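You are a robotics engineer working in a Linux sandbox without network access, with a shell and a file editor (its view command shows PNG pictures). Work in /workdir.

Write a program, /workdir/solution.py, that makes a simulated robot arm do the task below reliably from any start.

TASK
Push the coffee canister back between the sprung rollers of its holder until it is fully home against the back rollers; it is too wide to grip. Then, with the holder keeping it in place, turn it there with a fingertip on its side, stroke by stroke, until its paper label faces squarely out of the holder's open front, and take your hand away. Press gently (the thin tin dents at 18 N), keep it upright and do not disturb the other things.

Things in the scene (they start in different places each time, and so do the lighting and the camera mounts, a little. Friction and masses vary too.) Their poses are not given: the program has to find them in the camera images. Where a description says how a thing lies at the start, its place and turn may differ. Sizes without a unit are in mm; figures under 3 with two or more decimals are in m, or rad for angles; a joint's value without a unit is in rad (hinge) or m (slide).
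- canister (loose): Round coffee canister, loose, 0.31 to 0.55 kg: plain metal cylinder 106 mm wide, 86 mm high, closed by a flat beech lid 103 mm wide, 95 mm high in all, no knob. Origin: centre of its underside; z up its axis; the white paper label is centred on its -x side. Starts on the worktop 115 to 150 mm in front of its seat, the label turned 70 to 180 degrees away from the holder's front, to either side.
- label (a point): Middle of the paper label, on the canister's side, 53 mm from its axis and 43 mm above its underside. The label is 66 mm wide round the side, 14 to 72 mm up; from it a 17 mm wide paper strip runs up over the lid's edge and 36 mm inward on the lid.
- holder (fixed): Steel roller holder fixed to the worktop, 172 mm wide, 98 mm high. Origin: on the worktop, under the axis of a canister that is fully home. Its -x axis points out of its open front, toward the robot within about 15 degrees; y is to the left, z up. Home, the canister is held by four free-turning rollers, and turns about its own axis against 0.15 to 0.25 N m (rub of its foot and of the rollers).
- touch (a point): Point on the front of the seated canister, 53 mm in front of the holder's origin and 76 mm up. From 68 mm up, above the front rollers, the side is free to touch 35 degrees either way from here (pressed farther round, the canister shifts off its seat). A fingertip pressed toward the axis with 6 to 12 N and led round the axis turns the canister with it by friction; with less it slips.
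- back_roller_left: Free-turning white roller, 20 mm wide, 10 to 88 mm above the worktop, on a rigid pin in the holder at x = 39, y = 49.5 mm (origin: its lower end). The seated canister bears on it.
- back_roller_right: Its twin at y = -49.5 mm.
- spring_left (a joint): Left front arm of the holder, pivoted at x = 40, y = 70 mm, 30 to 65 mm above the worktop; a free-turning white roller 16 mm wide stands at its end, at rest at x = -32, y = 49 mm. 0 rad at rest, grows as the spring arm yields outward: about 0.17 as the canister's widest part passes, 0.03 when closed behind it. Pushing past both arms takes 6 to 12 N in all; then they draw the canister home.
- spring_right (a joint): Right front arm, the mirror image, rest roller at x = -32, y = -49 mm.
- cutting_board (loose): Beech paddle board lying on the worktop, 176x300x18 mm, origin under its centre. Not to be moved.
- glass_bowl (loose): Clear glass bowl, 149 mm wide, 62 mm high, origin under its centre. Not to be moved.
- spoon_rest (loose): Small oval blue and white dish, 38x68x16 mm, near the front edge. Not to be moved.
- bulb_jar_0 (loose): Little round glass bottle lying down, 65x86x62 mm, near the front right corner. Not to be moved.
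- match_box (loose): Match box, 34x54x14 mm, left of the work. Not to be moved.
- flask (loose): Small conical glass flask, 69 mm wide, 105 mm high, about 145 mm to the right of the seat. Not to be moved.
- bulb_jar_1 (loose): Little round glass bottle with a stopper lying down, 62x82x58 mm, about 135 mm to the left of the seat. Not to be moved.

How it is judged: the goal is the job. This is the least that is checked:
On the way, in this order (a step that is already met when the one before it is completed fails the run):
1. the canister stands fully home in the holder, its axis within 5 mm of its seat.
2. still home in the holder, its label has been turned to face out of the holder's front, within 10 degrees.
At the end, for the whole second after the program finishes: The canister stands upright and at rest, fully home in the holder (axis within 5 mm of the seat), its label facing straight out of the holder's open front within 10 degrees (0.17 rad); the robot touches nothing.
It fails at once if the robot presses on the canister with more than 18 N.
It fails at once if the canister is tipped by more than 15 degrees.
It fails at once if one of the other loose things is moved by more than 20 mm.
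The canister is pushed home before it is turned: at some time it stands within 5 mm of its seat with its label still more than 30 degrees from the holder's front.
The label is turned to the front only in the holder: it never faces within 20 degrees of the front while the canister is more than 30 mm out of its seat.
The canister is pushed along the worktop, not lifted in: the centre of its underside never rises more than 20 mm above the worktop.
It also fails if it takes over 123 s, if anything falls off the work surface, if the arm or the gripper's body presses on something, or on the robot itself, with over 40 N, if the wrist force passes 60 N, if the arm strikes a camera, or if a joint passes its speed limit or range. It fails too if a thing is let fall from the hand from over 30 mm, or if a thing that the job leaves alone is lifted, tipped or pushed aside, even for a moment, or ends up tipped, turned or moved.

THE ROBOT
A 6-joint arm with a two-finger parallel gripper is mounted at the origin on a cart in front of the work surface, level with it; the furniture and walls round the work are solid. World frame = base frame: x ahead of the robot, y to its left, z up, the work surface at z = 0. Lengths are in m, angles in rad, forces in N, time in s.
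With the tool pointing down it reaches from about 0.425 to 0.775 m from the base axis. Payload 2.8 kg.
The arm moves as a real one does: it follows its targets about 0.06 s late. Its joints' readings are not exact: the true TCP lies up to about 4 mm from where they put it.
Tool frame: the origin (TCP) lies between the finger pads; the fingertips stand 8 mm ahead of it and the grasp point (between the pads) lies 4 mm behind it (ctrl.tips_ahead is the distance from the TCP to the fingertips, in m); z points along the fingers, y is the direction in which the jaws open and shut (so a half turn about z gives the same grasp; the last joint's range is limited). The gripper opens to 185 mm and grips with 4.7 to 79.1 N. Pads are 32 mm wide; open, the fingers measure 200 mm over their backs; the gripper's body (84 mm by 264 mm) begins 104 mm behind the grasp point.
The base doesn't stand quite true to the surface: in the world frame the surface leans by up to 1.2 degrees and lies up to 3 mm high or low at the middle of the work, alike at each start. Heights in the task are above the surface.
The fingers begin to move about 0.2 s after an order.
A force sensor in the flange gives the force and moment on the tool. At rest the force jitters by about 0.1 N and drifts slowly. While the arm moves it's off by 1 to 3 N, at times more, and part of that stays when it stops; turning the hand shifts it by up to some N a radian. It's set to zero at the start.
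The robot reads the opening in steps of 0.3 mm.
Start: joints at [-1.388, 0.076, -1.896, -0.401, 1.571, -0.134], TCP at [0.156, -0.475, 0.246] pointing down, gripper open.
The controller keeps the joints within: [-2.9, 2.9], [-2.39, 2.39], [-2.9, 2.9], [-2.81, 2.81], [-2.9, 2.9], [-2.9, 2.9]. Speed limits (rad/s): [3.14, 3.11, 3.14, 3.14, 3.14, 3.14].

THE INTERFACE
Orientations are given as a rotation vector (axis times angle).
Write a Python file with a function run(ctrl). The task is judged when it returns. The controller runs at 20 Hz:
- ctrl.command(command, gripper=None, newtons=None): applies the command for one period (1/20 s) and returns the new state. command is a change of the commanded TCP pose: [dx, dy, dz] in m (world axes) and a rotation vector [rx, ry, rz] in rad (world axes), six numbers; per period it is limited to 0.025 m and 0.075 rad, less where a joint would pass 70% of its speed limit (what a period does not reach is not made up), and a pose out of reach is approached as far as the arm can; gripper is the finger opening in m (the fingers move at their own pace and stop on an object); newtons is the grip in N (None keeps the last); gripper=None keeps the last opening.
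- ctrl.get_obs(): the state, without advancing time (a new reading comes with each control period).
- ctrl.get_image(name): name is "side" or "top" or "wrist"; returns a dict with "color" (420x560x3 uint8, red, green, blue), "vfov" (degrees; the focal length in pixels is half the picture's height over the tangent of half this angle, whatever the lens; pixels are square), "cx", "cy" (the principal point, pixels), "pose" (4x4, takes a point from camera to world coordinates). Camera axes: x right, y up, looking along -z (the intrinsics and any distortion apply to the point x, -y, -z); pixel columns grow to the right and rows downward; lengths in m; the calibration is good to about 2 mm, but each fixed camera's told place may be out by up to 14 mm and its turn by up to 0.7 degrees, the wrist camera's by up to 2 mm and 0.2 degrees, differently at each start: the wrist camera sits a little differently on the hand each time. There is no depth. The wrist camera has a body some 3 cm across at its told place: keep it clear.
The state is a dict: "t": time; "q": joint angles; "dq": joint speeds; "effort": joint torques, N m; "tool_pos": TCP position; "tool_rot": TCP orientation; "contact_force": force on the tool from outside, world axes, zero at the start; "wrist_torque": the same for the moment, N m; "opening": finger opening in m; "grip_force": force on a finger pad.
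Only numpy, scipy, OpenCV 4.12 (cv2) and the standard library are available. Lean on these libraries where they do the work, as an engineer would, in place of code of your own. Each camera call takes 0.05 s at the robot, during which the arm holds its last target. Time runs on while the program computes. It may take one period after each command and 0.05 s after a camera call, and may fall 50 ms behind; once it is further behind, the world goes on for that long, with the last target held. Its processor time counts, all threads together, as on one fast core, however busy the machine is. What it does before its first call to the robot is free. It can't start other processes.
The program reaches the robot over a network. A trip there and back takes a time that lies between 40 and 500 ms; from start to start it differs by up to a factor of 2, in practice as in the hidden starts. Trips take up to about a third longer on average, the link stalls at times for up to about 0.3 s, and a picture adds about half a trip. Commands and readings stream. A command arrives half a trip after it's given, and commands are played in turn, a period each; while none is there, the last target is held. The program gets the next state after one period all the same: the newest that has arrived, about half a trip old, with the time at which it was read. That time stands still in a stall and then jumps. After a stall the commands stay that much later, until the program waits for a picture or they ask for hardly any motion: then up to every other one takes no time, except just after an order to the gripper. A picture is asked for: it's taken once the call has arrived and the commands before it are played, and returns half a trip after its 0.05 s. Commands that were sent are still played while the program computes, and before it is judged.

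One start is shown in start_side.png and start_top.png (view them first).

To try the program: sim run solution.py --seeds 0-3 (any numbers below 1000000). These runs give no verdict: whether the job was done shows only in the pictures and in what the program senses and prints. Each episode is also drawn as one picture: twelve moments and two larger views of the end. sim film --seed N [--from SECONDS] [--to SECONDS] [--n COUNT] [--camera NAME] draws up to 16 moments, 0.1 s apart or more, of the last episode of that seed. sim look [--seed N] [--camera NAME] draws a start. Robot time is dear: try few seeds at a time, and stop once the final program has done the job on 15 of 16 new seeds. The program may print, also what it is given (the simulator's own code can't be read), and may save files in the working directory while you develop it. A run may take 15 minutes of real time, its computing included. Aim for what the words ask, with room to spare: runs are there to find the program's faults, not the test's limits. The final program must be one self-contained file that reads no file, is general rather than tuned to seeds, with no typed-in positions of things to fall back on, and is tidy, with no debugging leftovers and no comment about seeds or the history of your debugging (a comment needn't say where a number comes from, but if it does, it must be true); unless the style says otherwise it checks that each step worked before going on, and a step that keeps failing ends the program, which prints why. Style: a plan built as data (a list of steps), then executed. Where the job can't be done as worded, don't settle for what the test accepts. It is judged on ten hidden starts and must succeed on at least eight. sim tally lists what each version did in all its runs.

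View /workdir/start_side.png

View /workdir/start_top.png

```bash
cd /workdir; ls -la; sim --help; nproc; python3 -c "import cv2,scipy,numpy;print(cv2.__version__,scipy.__version__,numpy.__version__)"
```

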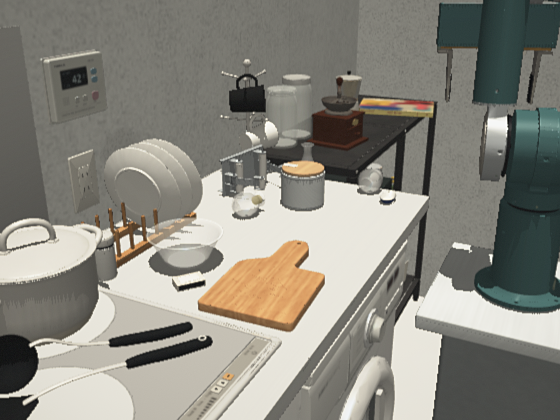

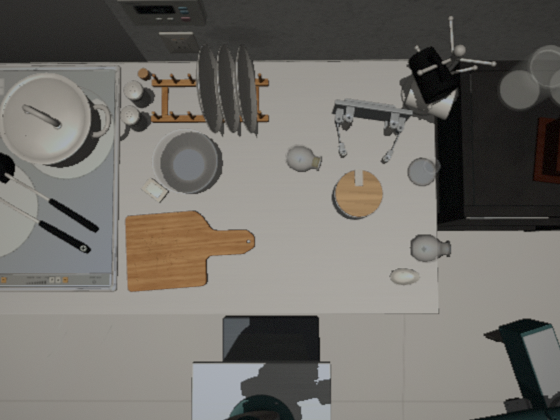

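```text
total 604
drwxr-xr-x  3 agent agent   4096 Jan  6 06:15 .
drwxr-xr-x 23 root  root    4096 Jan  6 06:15 ..
drwxr-xr-x  2 agent agent   4096 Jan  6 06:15 pics
-rw-r--r--  1 agent agent 312893 Jan  1  1970 start_side.png
-rw-r--r--  1 agent agent 288845 Jan  1  1970 start_top.png
usage: sim [-h] {run,look,film,tally} ...

positional arguments:
  {run,look,film,tally}

options:
  -h, --help            show this help message and exit
4
4.12.0 1.16.1 2.3.5
```

```bash
cd /workdir; sim run --help; sim look --help; sim film --help; ls pics
cat > probe0.py <<'E'
import numpy as np, pickle
def run(ctrl):
    o=ctrl.get_obs(); print(o); print(ctrl.tips_ahead, dir(ctrl))
    d={}
    for n in ("side","top","wrist"):
        im=ctrl.get_image(n); d[n]=im
        print(n,{k:v for k,v in im.items() if k!='color'}, ctrl.get_obs()['t'])
    pickle.dump((o,d),open('p0_%d.pkl'%int(abs(d['top']['pose'][0,3])*1e6),'wb'))
E
sim run probe0.py --seeds 0; ls . pics
```

```text
usage: sim run [-h] [--seeds SEEDS] [--film] program

positional arguments:
  program

options:
  -h, --help     show this help message and exit
  --seeds SEEDS
  --film
usage: sim look [-h] [--seed SEED] [--camera CAMERA]

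options:
  -h, --help       show this help message and exit
  --seed SEED
  --camera CAMERA
usage: sim film [-h] [--seed SEED] [--from START] [--to STOP] [--n N]
                [--camera CAMERA]

options:
  -h, --help       show this help message and exit
  --seed SEED
  --from START
  --to STOP
  --n N
  --camera CAMERA
seed 0: ran (2.27 s)
  peaks (forces smoothed over 0.04 s; joint_speed as a share of its limit): {'wrist_N': 0.02, 'joint_speed': 0.0}
  printed:
    {'t': 0.0, 'q': array([-1.3879906 ,  0.07674329, -1.89645409, -0.40047751,  1.57080699,
           -0.13401024]), 'dq': array([ 0.00152271, -0.00059556, -0.00305162, -0.00152534, -0.0024231 ,
           -0.00018335]), 'effort': array([-3.30371488e-01, -2.74937235e+01,  1.81491028e+01, -5.42955544e+00,
           -2.67402729e-02,  7.30678379e-03]), 'tool_pos': array([ 0.15570312, -0.4746475 ,  0.24571391]), 'tool_rot': array([-2.54297140e+00,  1.84242079e+00,  2.17551817e-03]), 'contact_force': array([0., 0., 0.]), 'wrist_torque': array([-3.98621999e-05, -5.60873888e-04,  3.39278448e-04]), 'grip_force': 0.0, 'opening': 0.18450699999999998}
    0.008 ['MotionError', '__class__', '__delattr__', '__dict__', '__dir__', '__doc__', '__eq__', '__format__', '__ge__', '__getattribute__', '__getstate__', '__gt__', '__hash__', '__init__', '__init_subclass__', '__le__', '__lt__', '__module__', '__ne__', '__new__', '__reduce__', '__reduce_ex__', '__repr__', '__setattr__', '__sizeof__', '__str__', '__subclasshook__', '__weakref__', 'command', 'get_image', 'get_obs', 'tips_ahead']
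    side {'vfov': 38.59383761966627, 'cx': 280.44397877803146, 'cy': 201.0447713875919, 'pose': array([[-0.90193002,  0.13161159, -0.41134003, -0.05428342],
           [-0.43105572, -0.33322227,  0.83854271,  1.05211389],
           [-0.02670572,  0.93361732,  0.3572751 ,  0.5373401 ],
           [ 0.        ,  0.        ,  0.        ,  1.        ]])} 0.225
    top {'vfov': 38.70117456997098, 'cx': 275.87560034685663, 'cy': 207.78887857864953, 'pose': array([[-0.00296189,  0.99476633, -0.10213315,  0.38237561],
           [-0.99994993, -0.00392253, -0.00920618, -0.05187791],
           [-0.00955862,  0.10210077,  0.99472814,  1.38456354],
           [ 0.        ,  0.        ,  0.        ,  1.        ]])} 0.55
    wrist {'vfov': 64.20028602077227, 'cx': 282.21528789172675, 'cy': 208.71991795301133, 'pose': array([[-0.95024828,  0.30213457,  0.07578203,  0.15963002],
           [-0.31149106, -0.92265684, -0.22732722, -0.55675867],
           [ 0.0012374 , -0.23962272,  0.97086529,  0.44732086],
           [ 0.        ,  0.        ,  0.        ,  1.        ]])} 0.8833
1 run
.:
p0_382375.pkl
pics
probe0.py
start_side.png
start_top.png

pics:
```

```bash
cd /workdir; for s in 1 2 3 4 5; do sim look --seed $s --camera top; done; sim look --seed 1; ls . pics
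python3 - <<'E'
import pickle,cv2,numpy as np
from scipy.spatial.transform import Rotation as R
o,d=pickle.load(open('p0_382375.pkl','rb'))
T=np.eye(4);T[:3,:3]=R.from_rotvec(o['tool_rot']).as_matrix();T[:3,3]=o['tool_pos']
print(T);print(np.linalg.inv(T)@d['wrist']['pose'])
cv2.imwrite('a.png',np.hstack([cv2.resize(d['top']['color'][60:260,270:470],None,fx=4,fy=4,interpolation=cv2.INTER_CUBIC),cv2.resize(d['side']['color'][60:260,170:370],None,fx=4,fy=4,interpolation=cv2.INTER_CUBIC)])[...,::-1])
cv2.imwrite('b.png',d['wrist']['color'][...,::-1])
E
```

View /workdir/a.png

View /workdir/b.png

```text
picture: /workdir/pics/look_1.png
picture: /workdir/pics/look_2.png
picture: /workdir/pics/look_3.png
picture: /workdir/pics/look_4.png
picture: /workdir/pics/look_5.png
picture: /workdir/pics/look_6.png
.:
p0_382375.pkl
pics
probe0.py
start_side.png
start_top.png

pics:
look_1.png
look_2.png
look_3.png
look_4.png
look_5.png
look_6.png
[[ 3.11542244e-01 -9.50232243e-01 -3.39189618e-04  1.55703118e-01]
 [-9.50230394e-01 -3.11542314e-01  1.89342350e-03 -4.74647499e-01]
 [-1.90486398e-03 -2.67573122e-04 -9.99998150e-01  2.45713914e-01]
 [ 0.00000000e+00  0.00000000e+00  0.00000000e+00  1.00000000e+00]]
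[[-5.65604350e-05  9.71320707e-01  2.37773170e-01  7.88638977e-02]
 [ 9.99998866e-01  4.12756023e-04 -1.44826307e-03  2.17956892e-02]
 [-1.50487022e-03  2.37772818e-01 -9.71319629e-01 -2.01763379e-01]
 [ 0.00000000e+00  0.00000000e+00  0.00000000e+00  1.00000000e+00]]
```

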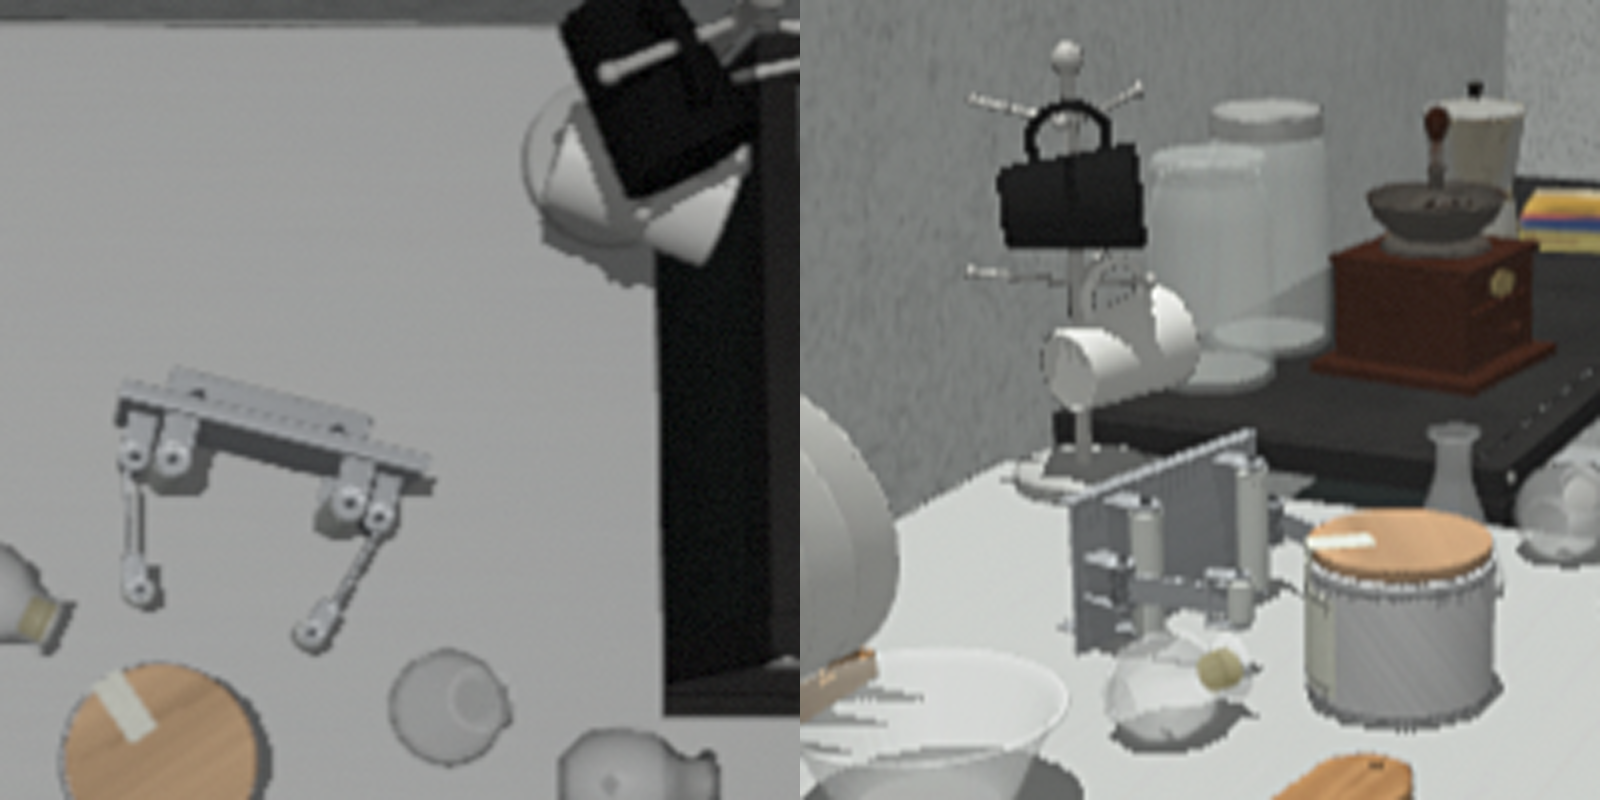

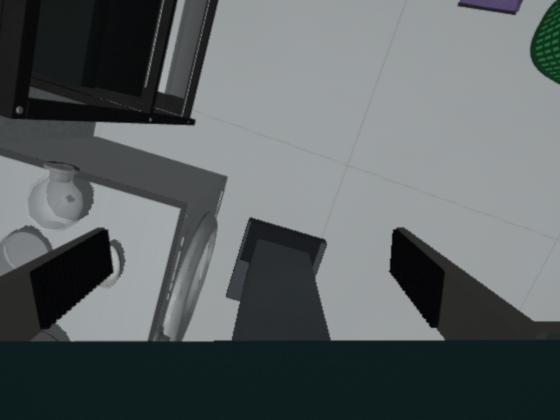

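```bash
cd /workdir; python3 - <<'E'
import cv2,numpy as np
ims=[cv2.imread(f'pics/look_{i}.png') for i in range(1,7)]
print([i.shape for i in ims])
ims=[cv2.resize(i,(560,420)) for i in ims]
cv2.imwrite('a.png',np.vstack([np.hstack(ims[:3]),np.hstack(ims[3:])]))
E
```

View /workdir/a.png

```text
[(420, 560, 3), (420, 560, 3), (420, 560, 3), (420, 560, 3), (420, 560, 3), (420, 560, 3)]
```

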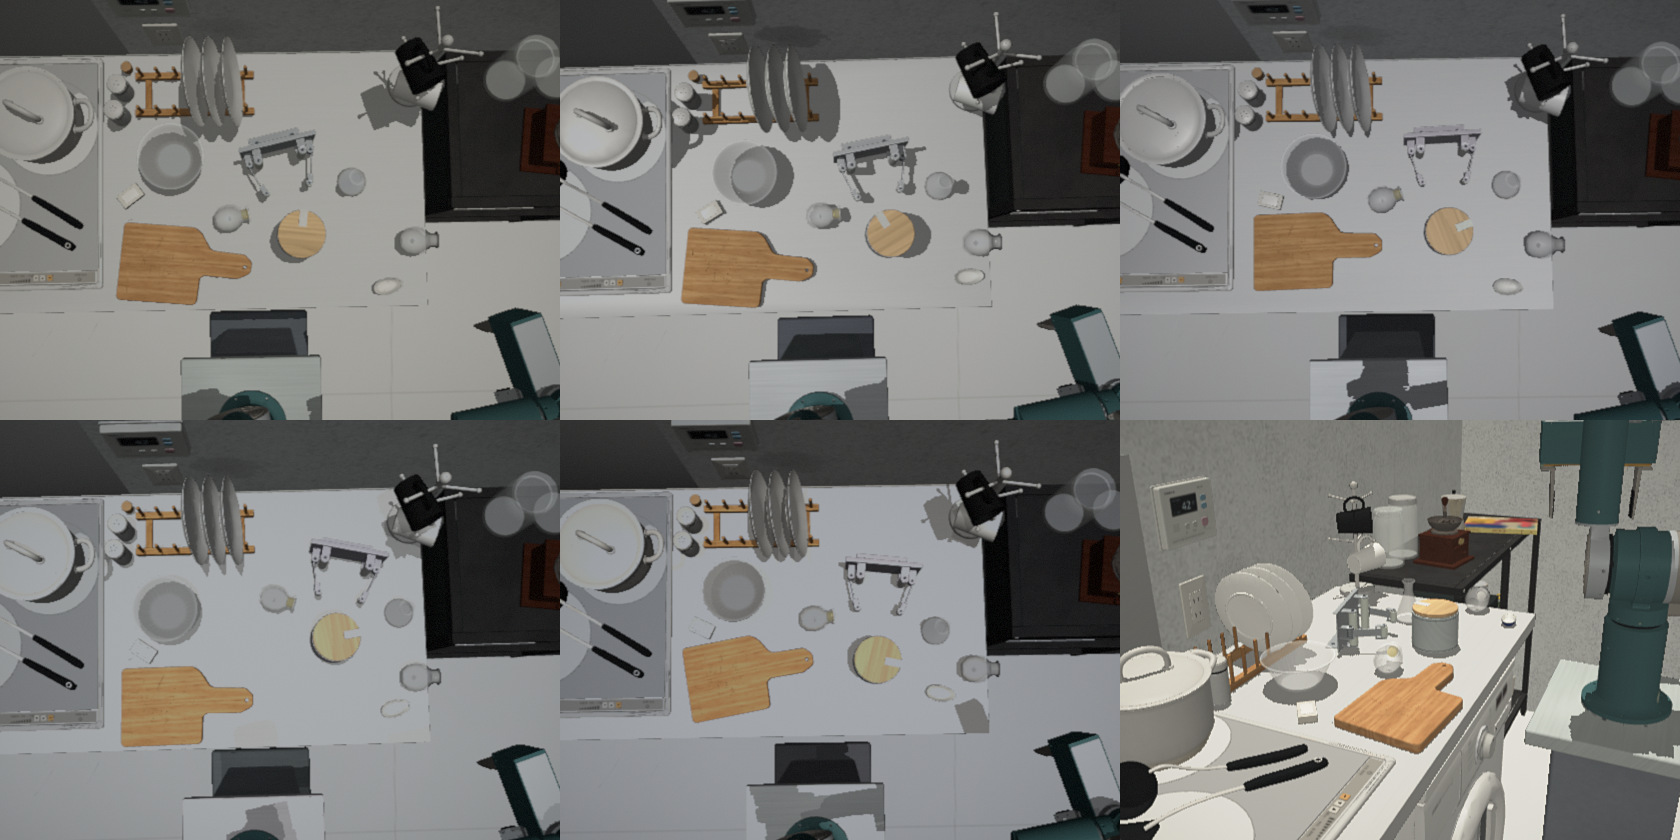

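```bash
cd /workdir; mkdir -p data; cat > lib.py <<'E'
import numpy as np, cv2, pickle
from scipy.spatial.transform import Rotation as R
def focal(im): return im['color'].shape[0]/2/np.tan(np.radians(im['vfov'])/2)
def project(im,P):
    T=im['pose']; c=(np.asarray(P)-T[:3,3])@T[:3,:3]; f=focal(im)
    return np.stack([im['cx']+f*c[...,0]/-c[...,2], im['cy']+f*c[...,1]/c[...,2]],-1)
def backproj(im,uv,z):
    uv=np.asarray(uv,float);T=im['pose'];f=focal(im)
    d=np.stack([(uv[...,0]-im['cx'])/f,-(uv[...,1]-im['cy'])/f,-np.ones(uv.shape[:-1])],-1)@T[:3,:3].T
    return T[:3,3]+d*((z-T[2,3])/d[...,2])[...,None]
def lid_top(im):
    s=.002; xs=np.arange(.3,.8,s); ys=np.arange(-.5,.3,s)
    X,Y=np.meshgrid(xs,ys,indexing='ij'); uv=project(im,np.stack([X,Y,X*0+.095],-1)).astype('f4')
    w=cv2.remap(im['color'],uv[...,0],uv[...,1],1).astype('f4')
    m=((w[...,0]-w[...,2])/(w[...,0]+10)>.18).astype('f4')
    g=np.arange(-35,36)*s; r=np.hypot(*np.meshgrid(g,g)); a=r<.05; b=(r>.055)&(r<.068)
    sc=cv2.filter2D(m,-1,(a/a.sum()-b/b.sum()).astype('f4'))
    i,j=np.unravel_index(sc.argmax(),sc.shape); return np.array([xs[i],ys[j]]),sc.max()
def down(yaw,tilt=0): return R.from_euler('z',yaw)*R.from_euler('y',-tilt)*R.from_euler('x',np.pi)
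class Arm:
    def __init__(s,c):
        s.c=c;o=c.get_obs();s.p=o['tool_pos'].copy();s.r=R.from_rotvec(o['tool_rot']);s.log=[];s.tag=''
    def step(s,p,r,**k):
        o=s.c.command(np.r_[p-s.p,(r*s.r.inv()).as_rotvec()],**k);s.p=np.array(p);s.r=r;s.o=o
        s.log.append(dict(o,cp=s.p,cr=r.as_rotvec(),tag=s.tag));return o
    def move(s,p,r,v=.2,w=.8,**k):
        p0,r0=s.p,s.r;p=np.array(p);d=(r*r0.inv()).as_rotvec()
        n=int(max(np.linalg.norm(p-p0)/v,np.linalg.norm(d)/w,.2)*20*1.57)+1
        for i in range(1,n+1):
            u=(1-np.cos(np.pi*i/n))/2; s.step(p0+u*(p-p0),R.from_rotvec(u*d)*r0,**k)
    def wait(s,t,**k):
        for i in range(int(t*20)): s.step(s.p,s.r,**k)
E
cat lib.py - > probe1.py <<'E'
def run(ctrl):
    top=ctrl.get_image('top');c,sc=lid_top(top);print(c,sc)
    a=Arm(ctrl);ims=[top]
    a.move([.40,-.30,.27],down(-.6),gripper=0.0)
    for p,r in [([c[0]-.02,c[1],.2],down(0,.2)),([c[0]+.06,c[1],.16],down(0,.1)),([c[0]+.04,c[1]+.07,.16],down(0,.2))]:
        a.move(p,r);a.wait(.5);ims.append(ctrl.get_image('wrist'));a.wait(.2)
        print(a.o['t'],a.o['tool_pos']-a.p,a.o['contact_force'],a.o['opening'],a.o['q'])
    ims.append(ctrl.get_image('side'))
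    pickle.dump((ims,a.log),open('data/p1_%d.pkl'%int(abs(top['pose'][0,3])*1e6),'wb'))
E
sim run probe1.py --seeds 0-2; ls data pics
python3 - <<'E'
import pickle,glob,cv2,numpy as np
rows=[]
for f in sorted(glob.glob('data/p1_*')):
    ims,log=pickle.load(open(f,'rb')); rows.append(np.hstack([i['color'] for i in ims[1:]]))
cv2.imwrite('a.png',np.vstack(rows)[...,::-1])
E
```

View /workdir/a.png

```text
seed 0: ran (10.5 s, 0.09 s of it while the program computed)
  peaks (forces smoothed over 0.04 s; joint_speed as a share of its limit): {'wrist_N': 1.84, 'joint_speed': 0.22}
  printed:
    [ 0.424 -0.114] 0.9227202
    5.3583 [ 0.00028271 -0.00036958  0.00097948] [-9.43604414 -4.54376387 -1.16251118] 0.000307 [-0.49853536 -0.12177272 -2.47388039 -0.95971924  1.66678262 -0.49038793]
    7.15 [ 7.44228826e-05 -3.73883066e-04  7.39126650e-04] [-9.94793448 -3.7784437  -1.35061675] 0.000307 [-0.38791838  0.19974092 -2.22567055 -0.94904015  1.60913213 -0.38628544]
    8.7833 [ 2.51472099e-04 -1.49622031e-06  1.24963431e-03] [-8.61553462 -4.37569789 -1.52380555] 0.000307 [-0.26974769  0.15018168 -2.44712403 -1.22230038  1.62415219 -0.26561454]
seed 1: ran (10.74 s)
  peaks (forces smoothed over 0.04 s; joint_speed as a share of its limit): {'wrist_N': 1.8, 'joint_speed': 0.22}
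  printed:
    [ 0.414 -0.1  ] 0.9283874
    5.4083 [ 0.00026765 -0.0003747   0.00084035] [0.99513293 6.37627052 1.38539641] 0.000307 [-0.4769316  -0.1649572  -2.50805644 -0.9523432   1.66294591 -0.46899739]
    7.2667 [ 9.11765584e-05 -4.00447700e-04  8.46722421e-04] [1.96885133 6.9486516  0.69402227] 0.000307 [-0.36764489  0.16989235 -2.26713517 -0.96163894  1.60719642 -0.36605844]
    8.9583 [ 0.00012012 -0.00027914  0.00080379] [0.63835555 6.81861715 1.13340201] 0.000307 [-0.24291694  0.12673643 -2.48221254 -1.23435087  1.6187499  -0.23866583]
seed 2: ran (10.87 s, 0.09 s of it while the program computed)
  peaks (forces smoothed over 0.04 s; joint_speed as a share of its limit): {'wrist_N': 1.94, 'joint_speed': 0.25}
  printed:
    [ 0.442 -0.172] 0.9283874
    5.2083 [ 0.00013943 -0.00036968  0.00080676] [-0.08858752  1.89665256  1.13259886] 0.000307 [-0.60357833 -0.01500604 -2.36935439 -0.95066361  1.6846789  -0.59433642]
    7.1917 [ 6.53613337e-05 -4.56942612e-04  7.46620046e-04] [-0.26422321  2.20670597  0.1048204 ] 0.000307 [-0.48130487  0.27463294 -2.1118823  -0.90620606  1.61771153 -0.47917388]
    8.9083 [ 0.00033663 -0.00018365  0.00148734] [-0.47432893  1.76505265  0.11487293] 0.000307 [-0.38680751  0.20461654 -2.35775087 -1.18039992  1.6463311  -0.3804495 ]
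seed 0 drawn, picture: /workdir/pics/film_4_0.png
seed 1 drawn, picture: /workdir/pics/film_4_1.png
seed 2 drawn, picture: /workdir/pics/film_4_2.png
3 run
data:
p1_365201.pkl
p1_372396.pkl
p1_382375.pkl

pics:
film_4_0.png
film_4_1.png
film_4_2.png
look_1.png
look_2.png
look_3.png
look_4.png
look_5.png
look_6.png
```

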